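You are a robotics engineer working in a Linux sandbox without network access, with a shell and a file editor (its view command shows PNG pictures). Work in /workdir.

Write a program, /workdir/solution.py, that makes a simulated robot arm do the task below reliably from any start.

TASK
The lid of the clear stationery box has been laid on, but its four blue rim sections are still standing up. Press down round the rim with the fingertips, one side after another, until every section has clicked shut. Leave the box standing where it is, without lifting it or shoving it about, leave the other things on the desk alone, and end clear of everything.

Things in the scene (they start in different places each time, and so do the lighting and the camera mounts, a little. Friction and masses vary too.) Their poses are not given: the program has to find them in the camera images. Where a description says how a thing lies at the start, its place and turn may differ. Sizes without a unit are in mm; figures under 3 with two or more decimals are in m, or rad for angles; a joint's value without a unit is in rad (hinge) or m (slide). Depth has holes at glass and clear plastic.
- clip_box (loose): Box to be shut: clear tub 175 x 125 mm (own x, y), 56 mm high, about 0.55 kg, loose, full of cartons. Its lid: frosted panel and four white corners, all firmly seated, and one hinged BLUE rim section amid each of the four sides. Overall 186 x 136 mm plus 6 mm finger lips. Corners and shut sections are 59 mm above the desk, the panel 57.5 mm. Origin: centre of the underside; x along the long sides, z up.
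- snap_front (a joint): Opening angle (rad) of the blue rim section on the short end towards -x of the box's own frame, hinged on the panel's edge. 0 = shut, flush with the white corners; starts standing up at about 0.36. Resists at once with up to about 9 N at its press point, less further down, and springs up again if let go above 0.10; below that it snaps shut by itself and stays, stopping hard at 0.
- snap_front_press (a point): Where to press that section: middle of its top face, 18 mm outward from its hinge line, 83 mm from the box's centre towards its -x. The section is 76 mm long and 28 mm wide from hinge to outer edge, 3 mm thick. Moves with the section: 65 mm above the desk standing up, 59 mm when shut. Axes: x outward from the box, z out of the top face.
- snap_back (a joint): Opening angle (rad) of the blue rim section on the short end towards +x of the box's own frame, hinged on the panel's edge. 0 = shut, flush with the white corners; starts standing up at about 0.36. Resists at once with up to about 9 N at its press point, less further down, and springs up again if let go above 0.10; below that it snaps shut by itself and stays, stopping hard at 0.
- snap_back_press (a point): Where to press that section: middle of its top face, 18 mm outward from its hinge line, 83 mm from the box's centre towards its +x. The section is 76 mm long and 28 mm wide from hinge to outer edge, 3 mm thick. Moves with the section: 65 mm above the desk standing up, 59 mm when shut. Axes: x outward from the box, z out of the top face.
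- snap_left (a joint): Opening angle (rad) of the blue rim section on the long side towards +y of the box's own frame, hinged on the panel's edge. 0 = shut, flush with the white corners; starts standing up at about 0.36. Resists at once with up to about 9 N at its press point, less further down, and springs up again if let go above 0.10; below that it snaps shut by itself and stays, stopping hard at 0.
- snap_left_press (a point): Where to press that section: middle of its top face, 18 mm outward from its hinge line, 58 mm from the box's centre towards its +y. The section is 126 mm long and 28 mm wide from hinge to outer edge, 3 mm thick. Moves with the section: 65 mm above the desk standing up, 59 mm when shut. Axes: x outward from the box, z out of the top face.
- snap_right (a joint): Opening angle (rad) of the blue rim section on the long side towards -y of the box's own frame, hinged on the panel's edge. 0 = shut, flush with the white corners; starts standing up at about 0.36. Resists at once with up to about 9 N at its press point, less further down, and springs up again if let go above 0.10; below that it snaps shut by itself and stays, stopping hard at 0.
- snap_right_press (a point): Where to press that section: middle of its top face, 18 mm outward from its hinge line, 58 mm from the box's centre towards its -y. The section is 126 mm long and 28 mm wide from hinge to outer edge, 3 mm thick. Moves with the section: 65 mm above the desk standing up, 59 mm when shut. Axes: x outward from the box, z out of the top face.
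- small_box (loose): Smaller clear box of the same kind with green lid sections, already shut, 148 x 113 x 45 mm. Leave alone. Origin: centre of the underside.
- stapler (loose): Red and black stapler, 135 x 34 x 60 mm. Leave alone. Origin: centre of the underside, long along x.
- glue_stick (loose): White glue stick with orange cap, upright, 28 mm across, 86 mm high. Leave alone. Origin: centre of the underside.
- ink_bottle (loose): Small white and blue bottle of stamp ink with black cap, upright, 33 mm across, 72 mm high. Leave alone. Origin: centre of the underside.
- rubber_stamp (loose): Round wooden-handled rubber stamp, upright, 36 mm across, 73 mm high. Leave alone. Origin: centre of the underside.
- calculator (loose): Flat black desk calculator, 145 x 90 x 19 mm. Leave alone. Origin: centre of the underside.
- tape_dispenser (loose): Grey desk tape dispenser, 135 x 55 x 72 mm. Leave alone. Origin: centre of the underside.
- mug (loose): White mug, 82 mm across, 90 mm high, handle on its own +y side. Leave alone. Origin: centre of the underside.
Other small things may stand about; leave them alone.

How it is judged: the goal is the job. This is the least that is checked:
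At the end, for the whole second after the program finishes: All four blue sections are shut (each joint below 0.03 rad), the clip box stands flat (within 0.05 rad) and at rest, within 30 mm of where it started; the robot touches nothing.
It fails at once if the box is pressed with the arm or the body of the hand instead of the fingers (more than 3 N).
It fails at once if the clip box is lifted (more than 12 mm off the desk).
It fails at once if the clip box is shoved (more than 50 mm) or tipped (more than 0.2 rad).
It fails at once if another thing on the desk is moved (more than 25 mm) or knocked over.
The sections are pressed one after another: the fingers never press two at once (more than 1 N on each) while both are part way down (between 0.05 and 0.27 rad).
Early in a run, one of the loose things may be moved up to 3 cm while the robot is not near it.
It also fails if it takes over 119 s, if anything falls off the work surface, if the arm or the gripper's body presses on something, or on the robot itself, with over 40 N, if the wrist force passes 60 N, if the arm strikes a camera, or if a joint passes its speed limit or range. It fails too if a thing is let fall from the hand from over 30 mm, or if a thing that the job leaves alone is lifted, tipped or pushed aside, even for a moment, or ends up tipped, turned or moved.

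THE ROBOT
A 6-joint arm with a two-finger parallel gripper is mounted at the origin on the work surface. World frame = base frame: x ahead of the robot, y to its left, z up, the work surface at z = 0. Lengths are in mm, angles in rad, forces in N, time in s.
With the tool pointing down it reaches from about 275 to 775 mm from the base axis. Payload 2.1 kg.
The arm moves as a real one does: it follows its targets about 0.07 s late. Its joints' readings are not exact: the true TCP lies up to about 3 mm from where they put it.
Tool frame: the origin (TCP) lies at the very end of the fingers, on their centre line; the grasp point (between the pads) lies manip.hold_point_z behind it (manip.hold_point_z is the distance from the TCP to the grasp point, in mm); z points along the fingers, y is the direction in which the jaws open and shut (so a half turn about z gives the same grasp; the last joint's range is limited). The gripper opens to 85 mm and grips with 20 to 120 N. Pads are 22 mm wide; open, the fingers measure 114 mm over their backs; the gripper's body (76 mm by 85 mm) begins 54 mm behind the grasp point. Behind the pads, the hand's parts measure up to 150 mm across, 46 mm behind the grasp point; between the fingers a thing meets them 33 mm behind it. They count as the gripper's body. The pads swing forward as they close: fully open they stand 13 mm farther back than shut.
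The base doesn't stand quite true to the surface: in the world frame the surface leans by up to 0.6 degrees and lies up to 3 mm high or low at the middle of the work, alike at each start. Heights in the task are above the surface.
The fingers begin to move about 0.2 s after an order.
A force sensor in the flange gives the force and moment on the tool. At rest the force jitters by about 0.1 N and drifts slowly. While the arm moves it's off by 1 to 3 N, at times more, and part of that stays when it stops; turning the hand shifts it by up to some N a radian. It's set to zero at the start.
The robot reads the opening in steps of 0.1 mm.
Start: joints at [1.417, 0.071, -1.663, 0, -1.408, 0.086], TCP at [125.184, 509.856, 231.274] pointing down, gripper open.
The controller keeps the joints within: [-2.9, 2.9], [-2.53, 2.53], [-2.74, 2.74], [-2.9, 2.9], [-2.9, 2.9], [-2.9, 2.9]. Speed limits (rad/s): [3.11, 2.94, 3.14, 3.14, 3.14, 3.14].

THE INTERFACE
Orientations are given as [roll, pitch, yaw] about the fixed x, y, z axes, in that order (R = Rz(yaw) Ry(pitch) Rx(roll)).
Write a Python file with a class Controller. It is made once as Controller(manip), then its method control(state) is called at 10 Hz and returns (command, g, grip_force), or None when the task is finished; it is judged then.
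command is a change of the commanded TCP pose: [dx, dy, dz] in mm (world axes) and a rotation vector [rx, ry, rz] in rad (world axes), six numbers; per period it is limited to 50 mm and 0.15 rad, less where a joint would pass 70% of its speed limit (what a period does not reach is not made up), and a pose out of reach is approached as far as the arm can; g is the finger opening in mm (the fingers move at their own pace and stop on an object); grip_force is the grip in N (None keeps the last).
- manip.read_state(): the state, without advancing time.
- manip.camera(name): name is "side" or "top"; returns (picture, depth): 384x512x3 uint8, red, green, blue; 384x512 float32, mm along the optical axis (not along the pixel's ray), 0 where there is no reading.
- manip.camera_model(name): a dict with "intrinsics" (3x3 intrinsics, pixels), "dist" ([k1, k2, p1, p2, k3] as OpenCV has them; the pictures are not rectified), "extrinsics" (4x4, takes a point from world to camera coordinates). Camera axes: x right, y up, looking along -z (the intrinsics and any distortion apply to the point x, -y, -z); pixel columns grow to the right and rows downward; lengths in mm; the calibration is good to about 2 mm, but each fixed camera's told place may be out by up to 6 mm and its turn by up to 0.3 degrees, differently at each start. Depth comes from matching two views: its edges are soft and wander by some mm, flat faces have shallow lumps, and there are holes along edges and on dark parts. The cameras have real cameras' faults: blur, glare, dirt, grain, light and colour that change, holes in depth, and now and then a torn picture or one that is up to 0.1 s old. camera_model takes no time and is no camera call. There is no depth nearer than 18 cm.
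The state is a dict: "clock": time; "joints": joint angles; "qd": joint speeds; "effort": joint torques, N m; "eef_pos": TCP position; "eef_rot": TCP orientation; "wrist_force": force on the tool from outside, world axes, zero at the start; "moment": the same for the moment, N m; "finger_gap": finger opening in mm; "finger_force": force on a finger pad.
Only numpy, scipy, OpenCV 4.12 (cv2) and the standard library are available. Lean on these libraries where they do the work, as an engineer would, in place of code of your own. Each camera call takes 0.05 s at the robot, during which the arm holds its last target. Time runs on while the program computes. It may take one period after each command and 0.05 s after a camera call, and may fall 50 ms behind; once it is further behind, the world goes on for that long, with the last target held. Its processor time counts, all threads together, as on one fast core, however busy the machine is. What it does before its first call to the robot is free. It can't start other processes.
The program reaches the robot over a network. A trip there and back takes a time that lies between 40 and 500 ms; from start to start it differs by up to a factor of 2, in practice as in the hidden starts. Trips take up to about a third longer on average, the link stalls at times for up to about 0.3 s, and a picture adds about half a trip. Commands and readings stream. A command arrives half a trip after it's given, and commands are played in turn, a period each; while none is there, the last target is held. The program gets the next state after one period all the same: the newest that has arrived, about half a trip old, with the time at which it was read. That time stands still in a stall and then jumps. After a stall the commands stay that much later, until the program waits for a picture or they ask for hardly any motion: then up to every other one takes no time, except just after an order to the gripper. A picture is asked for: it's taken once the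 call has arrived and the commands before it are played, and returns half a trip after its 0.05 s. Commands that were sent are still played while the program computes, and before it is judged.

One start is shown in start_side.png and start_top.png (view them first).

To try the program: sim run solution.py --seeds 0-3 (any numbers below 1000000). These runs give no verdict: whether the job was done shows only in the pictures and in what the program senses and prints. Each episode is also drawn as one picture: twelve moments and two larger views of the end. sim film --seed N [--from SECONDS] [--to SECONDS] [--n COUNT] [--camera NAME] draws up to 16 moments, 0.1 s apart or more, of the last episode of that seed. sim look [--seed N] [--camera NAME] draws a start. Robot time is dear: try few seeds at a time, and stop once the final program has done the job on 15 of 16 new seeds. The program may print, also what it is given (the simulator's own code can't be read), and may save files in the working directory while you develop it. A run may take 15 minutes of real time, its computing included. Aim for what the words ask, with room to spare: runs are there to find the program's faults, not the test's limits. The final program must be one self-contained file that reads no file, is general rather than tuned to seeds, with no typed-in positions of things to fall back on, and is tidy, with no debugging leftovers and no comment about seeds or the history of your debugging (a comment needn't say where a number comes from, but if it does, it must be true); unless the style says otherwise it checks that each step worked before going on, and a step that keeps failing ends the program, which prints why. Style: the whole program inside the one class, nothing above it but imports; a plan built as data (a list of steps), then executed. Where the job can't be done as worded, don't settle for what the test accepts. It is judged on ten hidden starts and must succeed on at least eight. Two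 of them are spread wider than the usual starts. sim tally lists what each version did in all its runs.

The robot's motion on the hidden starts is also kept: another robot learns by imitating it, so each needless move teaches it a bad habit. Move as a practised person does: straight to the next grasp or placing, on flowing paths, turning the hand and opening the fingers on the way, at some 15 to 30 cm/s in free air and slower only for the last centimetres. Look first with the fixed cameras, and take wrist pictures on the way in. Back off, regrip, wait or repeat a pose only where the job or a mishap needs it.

View /workdir/start_side.png

View /workdir/start_top.png

```bash
cd /workdir; ls -la; sim --help; sim run --help; sim look --help; sim film --help; python3 -V; nproc
```

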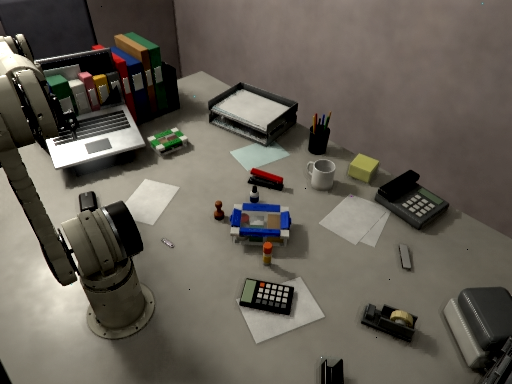

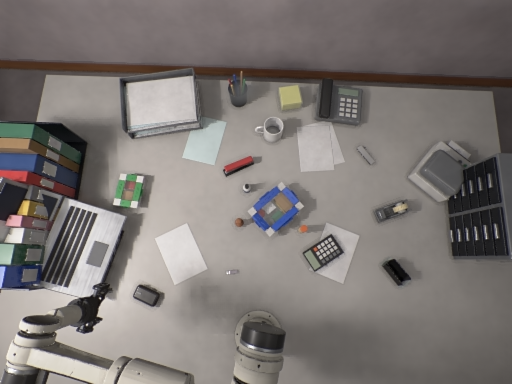

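```text
total 452
drwxr-xr-x  3 agent agent   4096 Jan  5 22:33 .
drwxr-xr-x 23 root  root    4096 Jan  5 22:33 ..
drwxr-xr-x  2 agent agent   4096 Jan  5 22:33 pics
-rw-r--r--  1 agent agent 240475 Jan  1  1970 start_side.png
-rw-r--r--  1 agent agent 207281 Jan  1  1970 start_top.png
usage: sim [-h] {run,look,film,tally} ...

positional arguments:
  {run,look,film,tally}

options:
  -h, --help            show this help message and exit
usage: sim run [-h] [--seeds SEEDS] [--film] program

positional arguments:
  program

options:
  -h, --help     show this help message and exit
  --seeds SEEDS
  --film
usage: sim look [-h] [--seed SEED] [--camera CAMERA]

options:
  -h, --help       show this help message and exit
  --seed SEED
  --camera CAMERA
usage: sim film [-h] [--seed SEED] [--from START] [--to STOP] [--n N]
                [--camera CAMERA]

options:
  -h, --help       show this help message and exit
  --seed SEED
  --from START
  --to STOP
  --n N
  --camera CAMERA
Python 3.13.15
4
```

```bash
cd /workdir; mkdir -p data; cat > cap.py <<'E'
import numpy as np, pickle, time, os
class Controller:
    def __init__(s, m):
        s.m=m
    def control(s, st):
        m=s.m
        d={'st':st,'hp':m.hold_point_z}
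        for c in ('top','side'):
            d[c+'_m']=m.camera_model(c)
            d[c]=[m.camera(c) for _ in range(2)]
        print(st, m.read_state()['clock'], m.hold_point_z, [a for a in dir(m) if not a.startswith('_')])
        print(d['top_m'],d['side_m'])
        pickle.dump(d,open('/workdir/data/c_%d.pkl'%time.time_ns(),'wb'))
        return None
E
time sim run cap.py --seeds 0-7; ls -la data pics; sim tally
```

```text
seed 0: ran (3.08 s)
  peaks (forces smoothed over 0.04 s; joint_speed as a share of its limit): {'wrist_N': 0.03, 'joint_speed': 0.0}
  printed:
    {'clock': 0.0, 'joints': array([ 1.41648936e+00,  7.09366395e-02, -1.66331380e+00,  7.45962766e-05,
           -1.40771090e+00,  8.64692058e-02]), 'qd': array([ 0.00044279, -0.00023223, -0.00062334, -0.00043467, -0.00075468,
           -0.0001074 ]), 'effort': array([-3.13394688e-02, -2.37175248e+01,  2.40287048e+01, -8.16663160e-01,
            1.56783270e-02,  1.16024786e-02]), 'eef_pos': array([125.16158473, 509.82837689, 231.08713893]), 'eef_rot': array([-3.14155117e+00,  3.73668288e-04,  1.33000804e+00]), 'wrist_force': array([0., 0., 0.]), 'moment': array([-2.74281192e-05, -3.85922400e-04,  2.33448473e-04]), 'finger_force': 0.0, 'finger_gap': 85.37100000000001} 1.6583 18.700000000000003 ['Unreachable', 'camera', 'camera_model', 'hold_point_z', 'read_state']
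    {'intrinsics': array([[313.136,   0.   , 255.148],
           [  0.   , 312.776, 190.724],
           [  0.   ,   0.   ,   1.   ]]), 'dist': array([-0.05472,  0.0615 ,  0.0004 ,  0.00075, -0.02051]), 'extrinsics': array([[-2.38806017e-02, -9.99708078e-01,  3.67086110e-03,
             4.01186221e+01],
           [ 9.77939422e-01, -2.25980776e-02,  2.07662742e-01,
            -5.48388283e+02],
           [-2.07519167e-01,  8.54899102e-03,  9.78193595e-01,
            -1.20614842e+03],
           [ 0.00000000e+00,  0.00000000e+00,  0.00000000e+00,
             1.00000000e+00]])} {'intrinsics': array([[407.28,   0.  , 253.74],
           [  0.  , 407.28, 197.18],
           [  0.  ,   0.  ,   1.  ]]), 'dist': array([-0.0003,  0.    ,  0.    ,  0.    ,  0.    ]), 'extrinsics': array([[ 7.35418445e-01, -6.77556967e-01,  8.73315290e-03,
            -3.83320726e+02],
           [ 4.52950835e-01,  5.01135530e-01,  7.37359289e-01,
            -3.12537447e+02],
           [-5.03979417e-01, -5.38311933e-01,  6.75444306e-01,
            -1.14857657e+03],
           [ 0.00000000e+00,  0.00000000e+00,  0.00000000e+00,
             1.00000000e+00]])}
seed 1: ran (3.43 s)
  peaks (forces smoothed over 0.04 s; joint_speed as a share of its limit): {'wrist_N': 0.03, 'joint_speed': 0.0}
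  printed:
    {'clock': 0.0, 'joints': array([ 1.41650370e+00,  7.09497770e-02, -1.66333379e+00,  6.03271778e-05,
           -1.40770685e+00,  8.65071231e-02]), 'qd': array([-1.81283361e-04,  2.07690632e-04, -4.90237326e-04, -9.66386106e-05,
            9.81912984e-04,  6.80031267e-04]), 'effort': array([ -0.02505783, -23.75550988,  24.04304163,  -0.81236131,
             0.04768816,   0.02699078]), 'eef_pos': array([125.15762712, 509.8221006 , 231.07106288]), 'eef_rot': array([-3.14156772e+00,  4.01424177e-04,  1.32998677e+00]), 'wrist_force': array([0., 0., 0.]), 'moment': array([0.00447306, 0.00298187, 0.0016855 ]), 'finger_force': 0.0, 'finger_gap': 85.37100000000001} 1.925 18.700000000000003 ['Unreachable', 'camera', 'camera_model', 'hold_point_z', 'read_state']
    {'intrinsics': array([[313.136,   0.   , 255.148],
           [  0.   , 312.776, 190.724],
           [  0.   ,   0.   ,   1.   ]]), 'dist': array([-0.05472,  0.0615 ,  0.0004 ,  0.00075, -0.02051]), 'extrinsics': array([[-3.86710039e-02, -9.99248884e-01, -2.49422464e-03,
             6.20382359e+01],
           [ 9.76158167e-01, -3.83106901e-02,  2.13652812e-01,
            -5.41344198e+02],
           [-2.13587889e-01,  5.82741096e-03,  9.76906472e-01,
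            -1.22780239e+03],
           [ 0.00000000e+00,  0.00000000e+00,  0.00000000e+00,
             1.00000000e+00]])} {'intrinsics': array([[407.28,   0.  , 253.74],
           [  0.  , 407.28, 197.18],
           [  0.  ,   0.  ,   1.  ]]), 'dist': array([-0.0003,  0.    ,  0.    ,  0.    ,  0.    ]), 'extrinsics': array([[ 7.18317462e-01, -6.95522602e-01, -1.63809054e-02,
            -3.62516638e+02],
           [ 4.83637691e-01,  4.82285785e-01,  7.30407424e-01,
            -3.32351087e+02],
           [-5.00114594e-01, -5.32586831e-01,  6.82815246e-01,
            -1.15433095e+03],
           [ 0.00000000e+00,  0.00000000e+00,  0.00000000e+00,
             1.00000000e+00]])}
seed 2: ran (3.09 s)
  peaks (forces smoothed over 0.04 s; joint_speed as a share of its limit): {'wrist_N': 0.03, 'joint_speed': 0.0}
  printed:
    {'clock': 0.0, 'joints': array([ 1.41652299e+00,  7.09502677e-02, -1.66332457e+00,  7.32594823e-05,
           -1.40772245e+00,  8.65186238e-02]), 'qd': array([-0.00029382, -0.00035576,  0.00085429,  0.00026653,  0.00054463,
           -0.00077098]), 'effort': array([-3.12354069e-02, -2.37810438e+01,  2.40275727e+01, -8.17240630e-01,
            1.83067638e-02, -2.08504613e-02]), 'eef_pos': array([125.14349182, 509.82372047, 231.07471481]), 'eef_rot': array([-3.14155561e+00,  4.09368698e-04,  1.32999247e+00]), 'wrist_force': array([0., 0., 0.]), 'moment': array([-6.86665469e-05,  6.49837901e-04,  4.90038506e-04]), 'finger_force': 0.0, 'finger_gap': 85.37100000000001} 1.6667 18.700000000000003 ['Unreachable', 'camera', 'camera_model', 'hold_point_z', 'read_state']
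    {'intrinsics': array([[313.136,   0.   , 255.148],
           [  0.   , 312.776, 190.724],
           [  0.   ,   0.   ,   1.   ]]), 'dist': array([-0.05472,  0.0615 ,  0.0004 ,  0.00075, -0.02051]), 'extrinsics': array([[-9.66543612e-02, -9.95281047e-01,  8.57739956e-03,
             8.03268396e+01],
           [ 9.72906596e-01, -9.26560423e-02,  2.11819766e-01,
            -5.46304575e+02],
           [-2.10025450e-01,  2.88183128e-02,  9.77271106e-01,
            -1.23506735e+03],
           [ 0.00000000e+00,  0.00000000e+00,  0.00000000e+00,
             1.00000000e+00]])} {'intrinsics': array([[407.28,   0.  , 253.74],
           [  0.  , 407.28, 197.18],
           [  0.  ,   0.  ,   1.  ]]), 'dist': array([-0.0003,  0.    ,  0.    ,  0.    ,  0.    ]), 'extrinsics': array([[ 7.17024793e-01, -6.96960125e-01,  1.10467223e-02,
            -3.87774592e+02],
           [ 4.74867606e-01,  5.00017157e-01,  7.24212400e-01,
            -3.31131899e+02],
           [-5.10270715e-01, -5.14032515e-01,  6.89488484e-01,
            -1.16477976e+03],
           [ 0.00000000e+00,  0.00000000e+00,  0.00000000e+00,
             1.00000000e+00]])}
seed 3: ran (2.95 s)
  peaks (forces smoothed over 0.04 s; joint_speed as a share of its limit): {'wrist_N': 0.03, 'joint_speed': 0.0}
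  printed:
    {'clock': 0.0, 'joints': array([ 1.41650909e+00,  7.09476883e-02, -1.66333889e+00,  7.16303907e-05,
           -1.40768756e+00,  8.64995697e-02]), 'qd': array([-0.00044244,  0.00049951,  0.00037916,  0.00044617, -0.00018047,
           -0.00055905]), 'effort': array([-5.54799765e-02, -2.38239434e+01,  2.40210468e+01, -7.84742299e-01,
            3.19760678e-02, -4.13847654e-03]), 'eef_pos': array([125.1519606, 509.8274749, 231.0690095]), 'eef_rot': array([-3.14155520e+00,  3.86164257e-04,  1.32999788e+00]), 'wrist_force': array([0., 0., 0.]), 'moment': array([-0.00352139,  0.00055155,  0.00268445]), 'finger_force': 0.0, 'finger_gap': 85.37100000000001} 1.5333 18.700000000000003 ['Unreachable', 'camera', 'camera_model', 'hold_point_z', 'read_state']
    {'intrinsics': array([[313.136,   0.   , 255.148],
           [  0.   , 312.776, 190.724],
           [  0.   ,   0.   ,   1.   ]]), 'dist': array([-0.05472,  0.0615 ,  0.0004 ,  0.00075, -0.02051]), 'extrinsics': array([[ 2.30294759e-02, -9.99734301e-01,  9.85134727e-04,
             4.08319512e+01],
           [ 9.82791717e-01,  2.28198187e-02,  1.83302202e-01,
            -5.32110849e+02],
           [-1.83275979e-01, -3.25317139e-03,  9.83056119e-01,
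            -1.24437006e+03],
           [ 0.00000000e+00,  0.00000000e+00,  0.00000000e+00,
             1.00000000e+00]])} {'intrinsics': array([[407.28,   0.  , 253.74],
           [  0.  , 407.28, 197.18],
           [  0.  ,   0.  ,   1.  ]]), 'dist': array([-0.0003,  0.    ,  0.    ,  0.    ,  0.    ]), 'extrinsics': array([[ 7.20697374e-01, -6.93107083e-01,  1.40664694e-02,
            -3.70942569e+02],
           [ 4.61298383e-01,  4.94610084e-01,  7.36589890e-01,
            -3.17972135e+02],
           [-5.17493088e-01, -5.24369560e-01,  6.76193366e-01,
            -1.13984811e+03],
           [ 0.00000000e+00,  0.00000000e+00,  0.00000000e+00,
             1.00000000e+00]])}
seed 4: ran (3.47 s)
  peaks (forces smoothed over 0.04 s; joint_speed as a share of its limit): {'wrist_N': 0.03, 'joint_speed': 0.0}
  printed:
    {'clock': 0.0, 'joints': array([ 1.41650707e+00,  7.09503805e-02, -1.66332862e+00,  8.31248636e-05,
           -1.40770386e+00,  8.64985926e-02]), 'qd': array([-1.07126549e-04,  2.62306560e-04,  2.37101070e-05, -4.61906340e-04,
           -4.18719854e-04,  1.07269143e-04]), 'effort': array([-3.62871785e-02, -2.38035193e+01,  2.40209171e+01, -8.05753343e-01,
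           -7.59895329e-03, -1.58359109e-02]), 'eef_pos': array([125.14915401, 509.82643454, 231.07211011]), 'eef_rot': array([-3.14154465e+00,  3.95837156e-04,  1.32999498e+00]), 'wrist_force': array([0., 0., 0.]), 'moment': array([ 0.00062467, -0.00116834,  0.00546724]), 'finger_force': 0.0, 'finger_gap': 85.37100000000001} 2.0083 18.700000000000003 ['Unreachable', 'camera', 'camera_model', 'hold_point_z', 'read_state']
    {'intrinsics': array([[313.136,   0.   , 255.148],
           [  0.   , 312.776, 190.724],
           [  0.   ,   0.   ,   1.   ]]), 'dist': array([-0.05472,  0.0615 ,  0.0004 ,  0.00075, -0.02051]), 'extrinsics': array([[ 8.22489143e-02, -9.96584081e-01,  7.43544615e-03,
             3.87393014e+00],
           [ 9.72838948e-01,  8.19045655e-02,  2.16508716e-01,
            -5.51746330e+02],
           [-2.16378137e-01, -1.05741152e-02,  9.76252370e-01,
            -1.22608830e+03],
           [ 0.00000000e+00,  0.00000000e+00,  0.00000000e+00,
             1.00000000e+00]])} {'intrinsics': array([[407.28,   0.  , 253.74],
           [  0.  , 407.28, 197.18],
           [  0.  ,   0.  ,   1.  ]]), 'dist': array([-0.0003,  0.    ,  0.    ,  0.    ,  0.    ]), 'extrinsics': array([[ 7.54405477e-01, -6.56406128e-01,  1.83616872e-03,
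            -3.77997588e+02],
           [ 4.52823987e-01,  5.22450204e-01,  7.22493059e-01,
            -3.03332756e+02],
           [-4.75208178e-01, -5.44221260e-01,  6.91375736e-01,
            -1.18549648e+03],
           [ 0.00000000e+00,  0.00000000e+00,  0.00000000e+00,
             1.00000000e+00]])}
seed 5: ran (3.14 s)
  peaks (forces smoothed over 0.04 s; joint_speed as a share of its limit): {'wrist_N': 0.03, 'joint_speed': 0.0}
  printed:
    {'clock': 0.0, 'joints': array([ 1.41651017e+00,  7.09351803e-02, -1.66333235e+00,  4.97695041e-05,
           -1.40770114e+00,  8.64805802e-02]), 'qd': array([ 0.00023673,  0.00100104, -0.00015957, -0.00086455,  0.00027594,
           -0.00012159]), 'effort': array([-3.34219065e-02, -2.38566101e+01,  2.39919031e+01, -7.92402119e-01,
           -1.53735971e-02,  1.35016145e-02]), 'eef_pos': array([125.15817783, 509.82575315, 231.07997872]), 'eef_rot': array([-3.14157621e+00,  3.78850484e-04,  1.33002150e+00]), 'wrist_force': array([0., 0., 0.]), 'moment': array([-0.00526162, -0.00185057, -0.00044889]), 'finger_force': 0.0, 'finger_gap': 85.37100000000001} 1.7083 18.700000000000003 ['Unreachable', 'camera', 'camera_model', 'hold_point_z', 'read_state']
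    {'intrinsics': array([[313.136,   0.   , 255.148],
           [  0.   , 312.776, 190.724],
           [  0.   ,   0.   ,   1.   ]]), 'dist': array([-0.05472,  0.0615 ,  0.0004 ,  0.00075, -0.02051]), 'extrinsics': array([[-9.90405406e-02, -9.95079086e-01,  2.92978421e-03,
             8.32402501e+01],
           [ 9.74101138e-01, -9.63503270e-02,  2.04557050e-01,
            -5.34275419e+02],
           [-2.03268157e-01,  2.31133470e-02,  9.78850259e-01,
            -1.22172610e+03],
           [ 0.00000000e+00,  0.00000000e+00,  0.00000000e+00,
             1.00000000e+00]])} {'intrinsics': array([[407.28,   0.  , 253.74],
           [  0.  , 407.28, 197.18],
           [  0.  ,   0.  ,   1.  ]]), 'dist': array([-0.0003,  0.    ,  0.    ,  0.    ,  0.    ]), 'extrinsics': array([[ 7.12893080e-01, -7.01049528e-01, -1.76922508e-02,
            -3.55033082e+02],
           [ 4.80238638e-01,  4.69656221e-01,  7.40806239e-01,
            -3.45779978e+02],
           [-5.11032589e-01, -5.36612144e-01,  6.71485741e-01,
            -1.16035957e+03],
           [ 0.00000000e+00,  0.00000000e+00,  0.00000000e+00,
             1.00000000e+00]])}
seed 6: ran (3.54 s)
  peaks (forces smoothed over 0.04 s; joint_speed as a share of its limit): {'wrist_N': 0.03, 'joint_speed': 0.0}
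  printed:
    {'clock': 0.0, 'joints': array([ 1.41648807e+00,  7.09328258e-02, -1.66333287e+00,  6.54804738e-05,
           -1.40772721e+00,  8.65161495e-02]), 'qd': array([-0.00049636,  0.00082668,  0.00034689, -0.00053316, -0.00029131,
            0.0001746 ]), 'effort': array([-4.52947133e-02, -2.38065766e+01,  2.40256562e+01, -7.78607445e-01,
            4.60294282e-02,  1.29685512e-02]), 'eef_pos': array([125.16316321, 509.81522529, 231.08011821]), 'eef_rot': array([-3.14156287e+00,  4.04337110e-04,  1.32996129e+00]), 'wrist_force': array([0., 0., 0.]), 'moment': array([ 0.00065079, -0.00352116,  0.00242797]), 'finger_force': 0.0, 'finger_gap': 85.37100000000001} 2.0917 18.700000000000003 ['Unreachable', 'camera', 'camera_model', 'hold_point_z', 'read_state']
    {'intrinsics': array([[313.136,   0.   , 255.148],
           [  0.   , 312.776, 190.724],
           [  0.   ,   0.   ,   1.   ]]), 'dist': array([-0.05472,  0.0615 ,  0.0004 ,  0.00075, -0.02051]), 'extrinsics': array([[ 1.03404245e-02, -9.99917366e-01,  7.63778891e-03,
             2.04887242e+01],
           [ 9.81138674e-01,  1.16201049e-02,  1.92955630e-01,
            -5.54085163e+02],
           [-1.93028438e-01,  5.49848697e-03,  9.81177756e-01,
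            -1.22365186e+03],
           [ 0.00000000e+00,  0.00000000e+00,  0.00000000e+00,
             1.00000000e+00]])} {'intrinsics': array([[407.28,   0.  , 253.74],
           [  0.  , 407.28, 197.18],
           [  0.  ,   0.  ,   1.  ]]), 'dist': array([-0.0003,  0.    ,  0.    ,  0.    ,  0.    ]), 'extrinsics': array([[ 7.49083588e-01, -6.61941640e-01,  2.65902970e-02,
            -3.87070452e+02],
           [ 4.31543629e-01,  5.18021399e-01,  7.38528216e-01,
            -3.16029340e+02],
           [-5.02636921e-01, -5.41744492e-01,  6.73698026e-01,
            -1.15691986e+03],
           [ 0.00000000e+00,  0.00000000e+00,  0.00000000e+00,
             1.00000000e+00]])}
seed 7: ran (3.62 s)
  peaks (forces smoothed over 0.04 s; joint_speed as a share of its limit): {'wrist_N': 0.03, 'joint_speed': 0.0}
  printed:
    {'clock': 0.0, 'joints': array([ 1.41649333e+00,  7.09508694e-02, -1.66333592e+00,  4.42644448e-05,
           -1.40770375e+00,  8.64852224e-02]), 'qd': array([-3.68362474e-04,  8.26958869e-05,  3.28083987e-04,  2.21941259e-05,
            7.46114182e-04, -6.29053625e-04]), 'effort': array([-3.70393433e-02, -2.37739173e+01,  2.40021773e+01, -7.50982144e-01,
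           -3.88904759e-03, -4.02687528e-02]), 'eef_pos': array([125.16800988, 509.8202295 , 231.07028641]), 'eef_rot': array([-3.14158351e+00,  4.00168510e-04,  1.33000091e+00]), 'wrist_force': array([0., 0., 0.]), 'moment': array([ 0.00414942, -0.00144631, -0.00383118]), 'finger_force': 0.0, 'finger_gap': 85.37100000000001} 2.15 18.700000000000003 ['Unreachable', 'camera', 'camera_model', 'hold_point_z', 'read_state']
    {'intrinsics': array([[313.136,   0.   , 255.148],
           [  0.   , 312.776, 190.724],
           [  0.   ,   0.   ,   1.   ]]), 'dist': array([-0.05472,  0.0615 ,  0.0004 ,  0.00075, -0.02051]), 'extrinsics': array([[ 1.00498263e-01, -9.94860404e-01,  1.23642737e-02,
            -3.70084367e+00],
           [ 9.70318740e-01,  1.00751362e-01,  2.19842455e-01,
            -5.49060383e+02],
           [-2.19958271e-01, -1.00964985e-02,  9.75457031e-01,
            -1.20694516e+03],
           [ 0.00000000e+00,  0.00000000e+00,  0.00000000e+00,
             1.00000000e+00]])} {'intrinsics': array([[407.28,   0.  , 253.74],
           [  0.  , 407.28, 197.18],
           [  0.  ,   0.  ,   1.  ]]), 'dist': array([-0.0003,  0.    ,  0.    ,  0.    ,  0.    ]), 'extrinsics': array([[ 7.28162668e-01, -6.85124772e-01, -1.95748632e-02,
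            -3.50484472e+02],
           [ 4.77648218e-01,  4.86756430e-01,  7.31382498e-01,
            -3.17341744e+02],
           [-4.91560077e-01, -5.41915330e-01,  6.81686487e-01,
            -1.17963211e+03],
           [ 0.00000000e+00,  0.00000000e+00,  0.00000000e+00,
             1.00000000e+00]])}
8 run
data:
total 43048
drwxr-xr-x 2 agent agent    4096 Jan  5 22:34 .
drwxr-xr-x 4 agent agent    4096 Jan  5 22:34 ..
-rw-r--r-- 1 agent agent 5506955 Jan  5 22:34 c_1799188447014771635.pkl
-rw-r--r-- 1 agent agent 5506955 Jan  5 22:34 c_1799188447234023601.pkl
-rw-r--r-- 1 agent agent 5506955 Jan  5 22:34 c_1799188447425331216.pkl
-rw-r--r-- 1 agent agent 5506955 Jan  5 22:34 c_1799188447650078691.pkl
-rw-r--r-- 1 agent agent 5506955 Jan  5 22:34 c_1799188452237403617.pkl
-rw-r--r-- 1 agent agent 5506955 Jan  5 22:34 c_1799188452418130876.pkl
-rw-r--r-- 1 agent agent 5506955 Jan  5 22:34 c_1799188452637582193.pkl
-rw-r--r-- 1 agent agent 5506955 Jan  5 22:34 c_1799188452681730829.pkl

pics:
total 8
drwxr-xr-x 2 agent agent 4096 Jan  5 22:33 .
drwxr-xr-x 4 agent agent 4096 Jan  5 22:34 ..
version 1, cap.py: 8 runs, on seeds 0-7; peak wrist force 0 N, highest fall 0 mm, largest shift of a thing to be left alone 0 mm
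The program as it stands hasn't run.

real	0m10.962s
user	0m0.017s
sys	0m0.008s
```

```bash
cd /workdir; cat > v.py <<'E'
import numpy as np,cv2,pickle,glob
D=[pickle.load(open(f,'rb')) for f in sorted(glob.glob('data/c_*'))]
for c in('top','side'):
    ims=[d[c][0][0][...,::-1] for d in D]
    cv2.imwrite(f'pics/all_{c}.png',np.vstack([np.hstack(ims[i:i+3]) for i in(0,3,5)]))
E
python3 v.py
```

View /workdir/pics/all_top.png

View /workdir/pics/all_side.png

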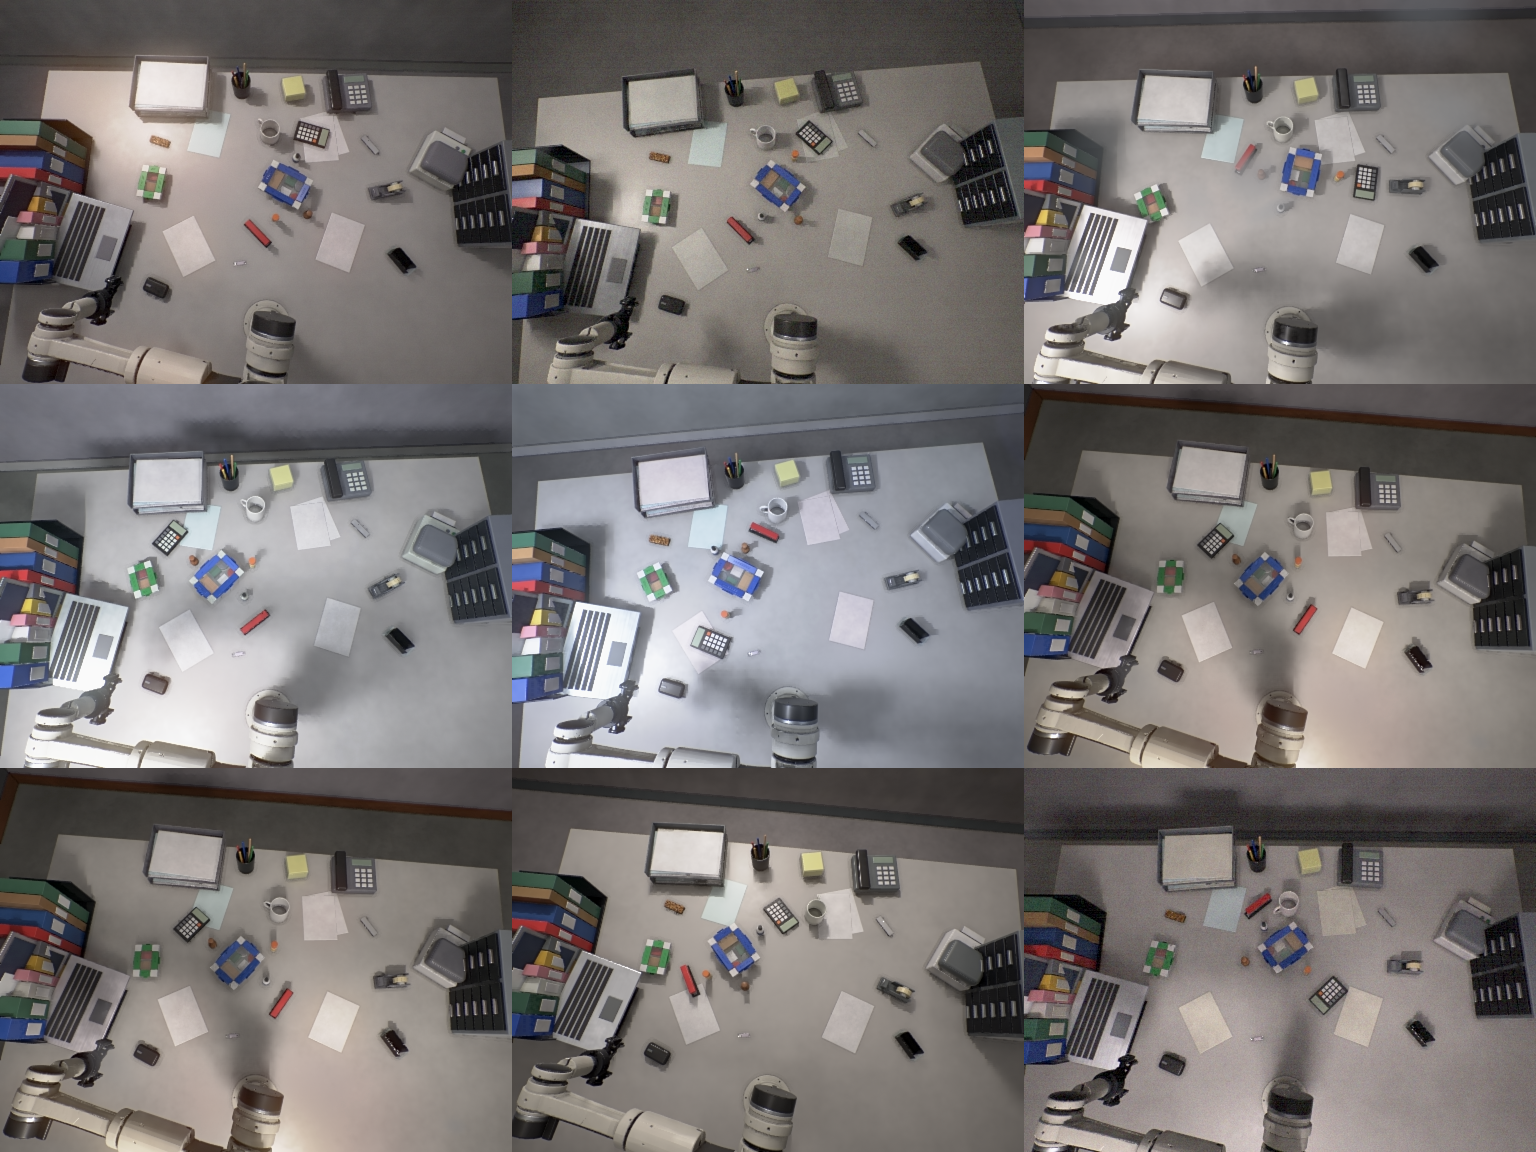

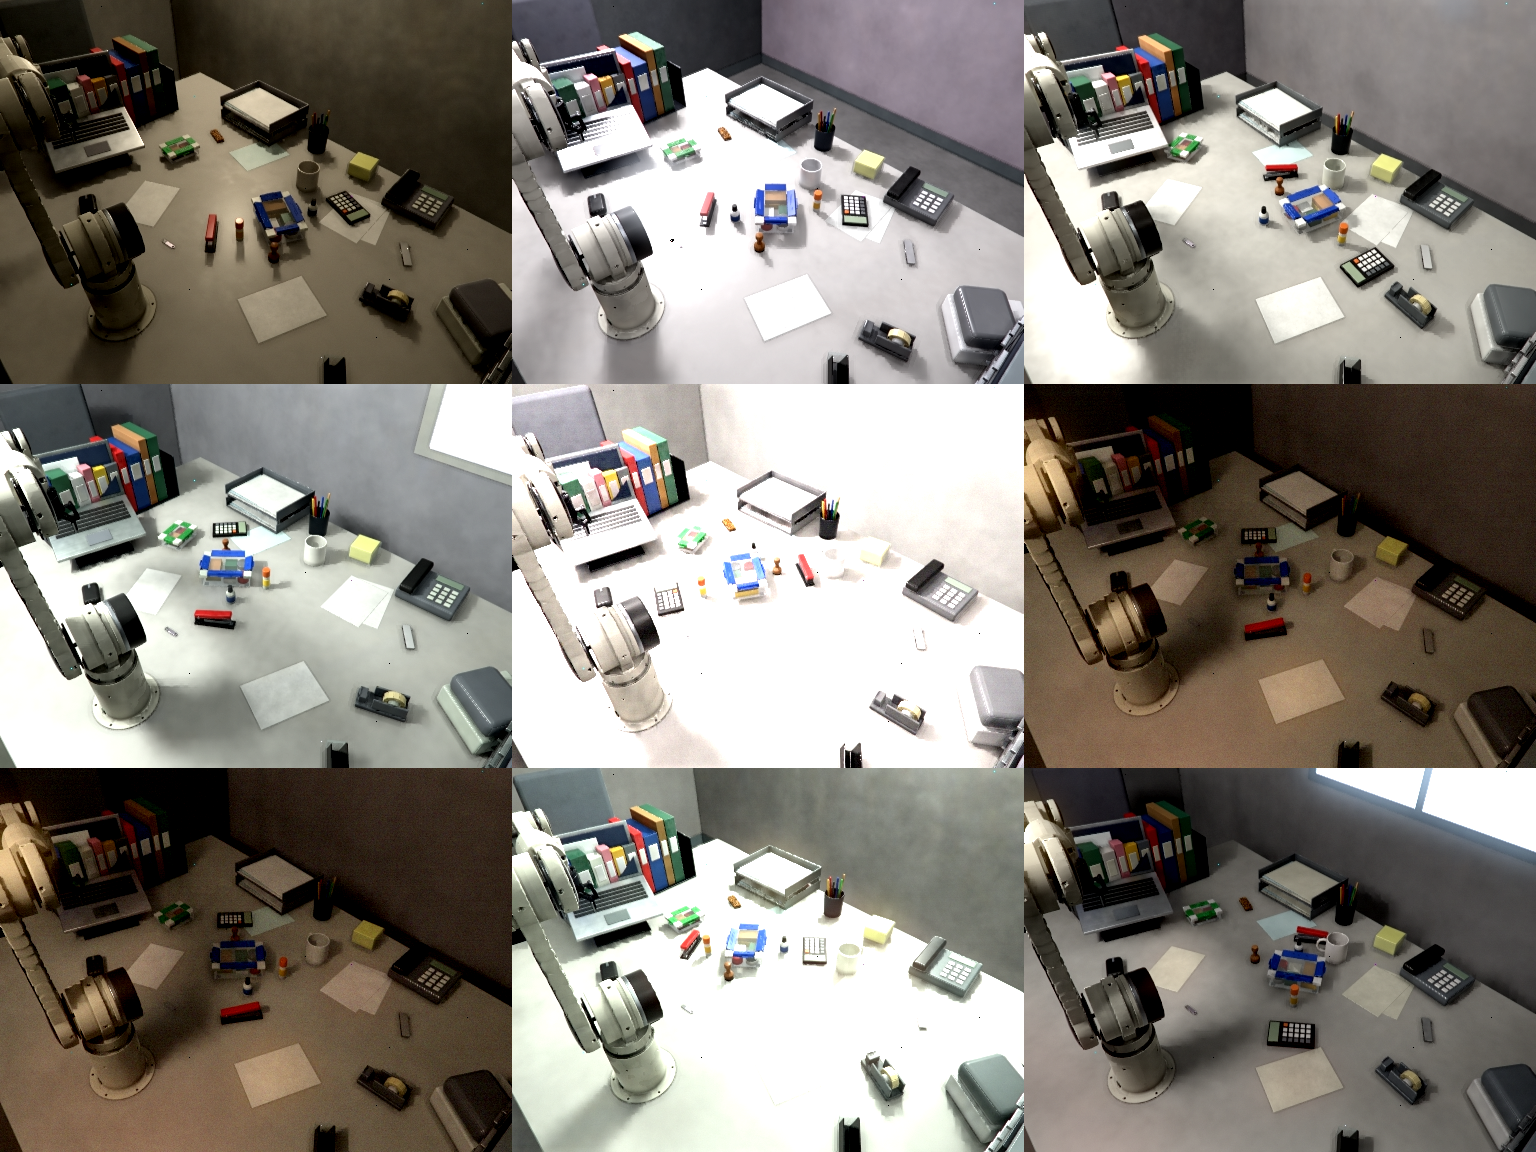

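```bash
cd /workdir; cat > v2.py <<'E'
import numpy as np,cv2,pickle,glob
D=[pickle.load(open(f,'rb')) for f in sorted(glob.glob('data/c_*'))]
def proj(m,P):
    E=m['extrinsics'];c=(P.reshape(-1,3)@E[:3,:3].T+E[:3,3])*[1,-1,-1]
    return cv2.projectPoints(c,np.zeros(3),np.zeros(3),m['intrinsics'],m['dist'])[0].reshape(P.shape[:-1]+(2,)).astype(np.float32)
def cloud(m,d):
    v,u=np.mgrid[:384,:512]
    n=cv2.undistortPoints(np.stack([u,v],-1).reshape(-1,1,2).astype(float),m['intrinsics'],m['dist']).reshape(384,512,2)
    c=np.dstack([n[...,0]*d,-n[...,1]*d,-d]);E=m['extrinsics']
    return (c-E[:3,3])@E[:3,:3]
rows=[]
for d in D:
    im,dp=d['top'][0];P=cloud(d['top_m'],dp)
    f=im.astype(float);b=(f[...,2]-f[...,0])/(f[...,2]+f[...,0]+20)
    k=(b>.25)&(abs(P[...,1])<400)&(dp>0)&(P[...,0]<750)
    c=np.median(P[k],0);print(c)
    X,Y=np.meshgrid(np.arange(-190,190.),np.arange(-190,190.),indexing='ij')
    G=np.dstack([c[0]-X,c[1]-Y,0*X+63]);r=[]
    for cam in('top','side'):
        im,dp=d[cam][0];m=d[cam+'_m'];uv=proj(m,G);P=cloud(m,dp)
        k=(dp>0)&(abs(P[...,2])<15)&(np.hypot(P[...,0]-500,P[...,1])<350)
        A=np.c_[P[k][:,:2]-[500,0],np.ones(k.sum())];co=np.linalg.lstsq(A,P[k][:,2],rcond=None)[0];print('  ',cam,co,np.std(A@co-P[k][:,2]))
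        r.append(cv2.remap(im[...,::-1],uv,None,cv2.INTER_CUBIC))
        h=cv2.applyColorMap(np.clip((P[...,2]+10)*2.2,0,255).astype(np.uint8),cv2.COLORMAP_TURBO);h[dp==0]=0
        r.append(cv2.remap(h,uv,None,cv2.INTER_NEAREST))
    rows.append(np.hstack(r))
cv2.imwrite('pics/r0.png',np.vstack(rows[:4]));cv2.imwrite('pics/r1.png',np.vstack(rows[4:]))
d=D[0];P=cloud(d['top_m'],d['top'][0][1]);h=cv2.applyColorMap(np.clip((P[...,2]+10)*.8,0,255).astype(np.uint8),cv2.COLORMAP_TURBO);h[d['top'][0][1]==0]=0
cv2.imwrite('pics/h.png',cv2.resize(h,None,fx=2,fy=2))
E
python3 v2.py
```

View /workdir/pics/r0.png

View /workdir/pics/r1.png

View /workdir/pics/h.png

```text
[579.85218411 -56.40266963  65.72739584]
   top [-0.00201033 -0.0104547   1.5535358 ] 4.5865475881821505
   side [-1.66331329e-03 -1.28622706e-02  1.86572861e+00] 2.9717703331185117
[564.23251579 -18.95179892  73.98543724]
   top [-6.84054993e-04 -3.50956747e-03  9.43793763e+00] 3.501517991715392
   side [ 6.28735732e-04 -4.64137839e-03  8.37495604e+00] 2.7273332026608825
[626.28447556 -65.80113699  65.35234885]
   top [-6.98583042e-04 -5.01829864e-03  2.00192952e+00] 4.428437076181947
   side [-0.00258257 -0.00542355 -0.12856518] 3.398072558453668
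[540.08046945 201.65567185  63.01697401]
   top [-4.09569611e-03 -1.67908279e-03  1.69483642e+00] 4.599415624404842
   side [-0.00387189 -0.00860257  1.01210821] 3.103890705811016
[523.34934874 160.84323757  61.12368328]
   top [-0.0026281  -0.00342958 -0.57897435] 4.716728289813311
   side [ 4.53136806e-04 -1.44502509e-03  5.91155245e+00] 2.8493498978780725
[528.87485695 120.0537584   61.22058597]
   top [-0.00124025 -0.00514351 -0.9059541 ] 4.669264449912737
   side [-0.0050124  -0.00463433 -0.76255936] 3.3448602441634065
[571.76143891 191.64324863  61.52073139]
   top [ 0.00547263 -0.0051025   0.18387556] 4.635663615651095
   side [ 2.71571995e-06 -3.78129272e-03  1.03728093e+00] 3.398580625728726
[590.19782478   3.00315357  63.72330693]
   top [ 4.74423783e-05 -9.51710367e-03  1.36238381e+00] 4.610904475075263
   side [ 3.10024007e-03 -6.48378302e-03  6.49320961e+00] 2.826950349525591
```

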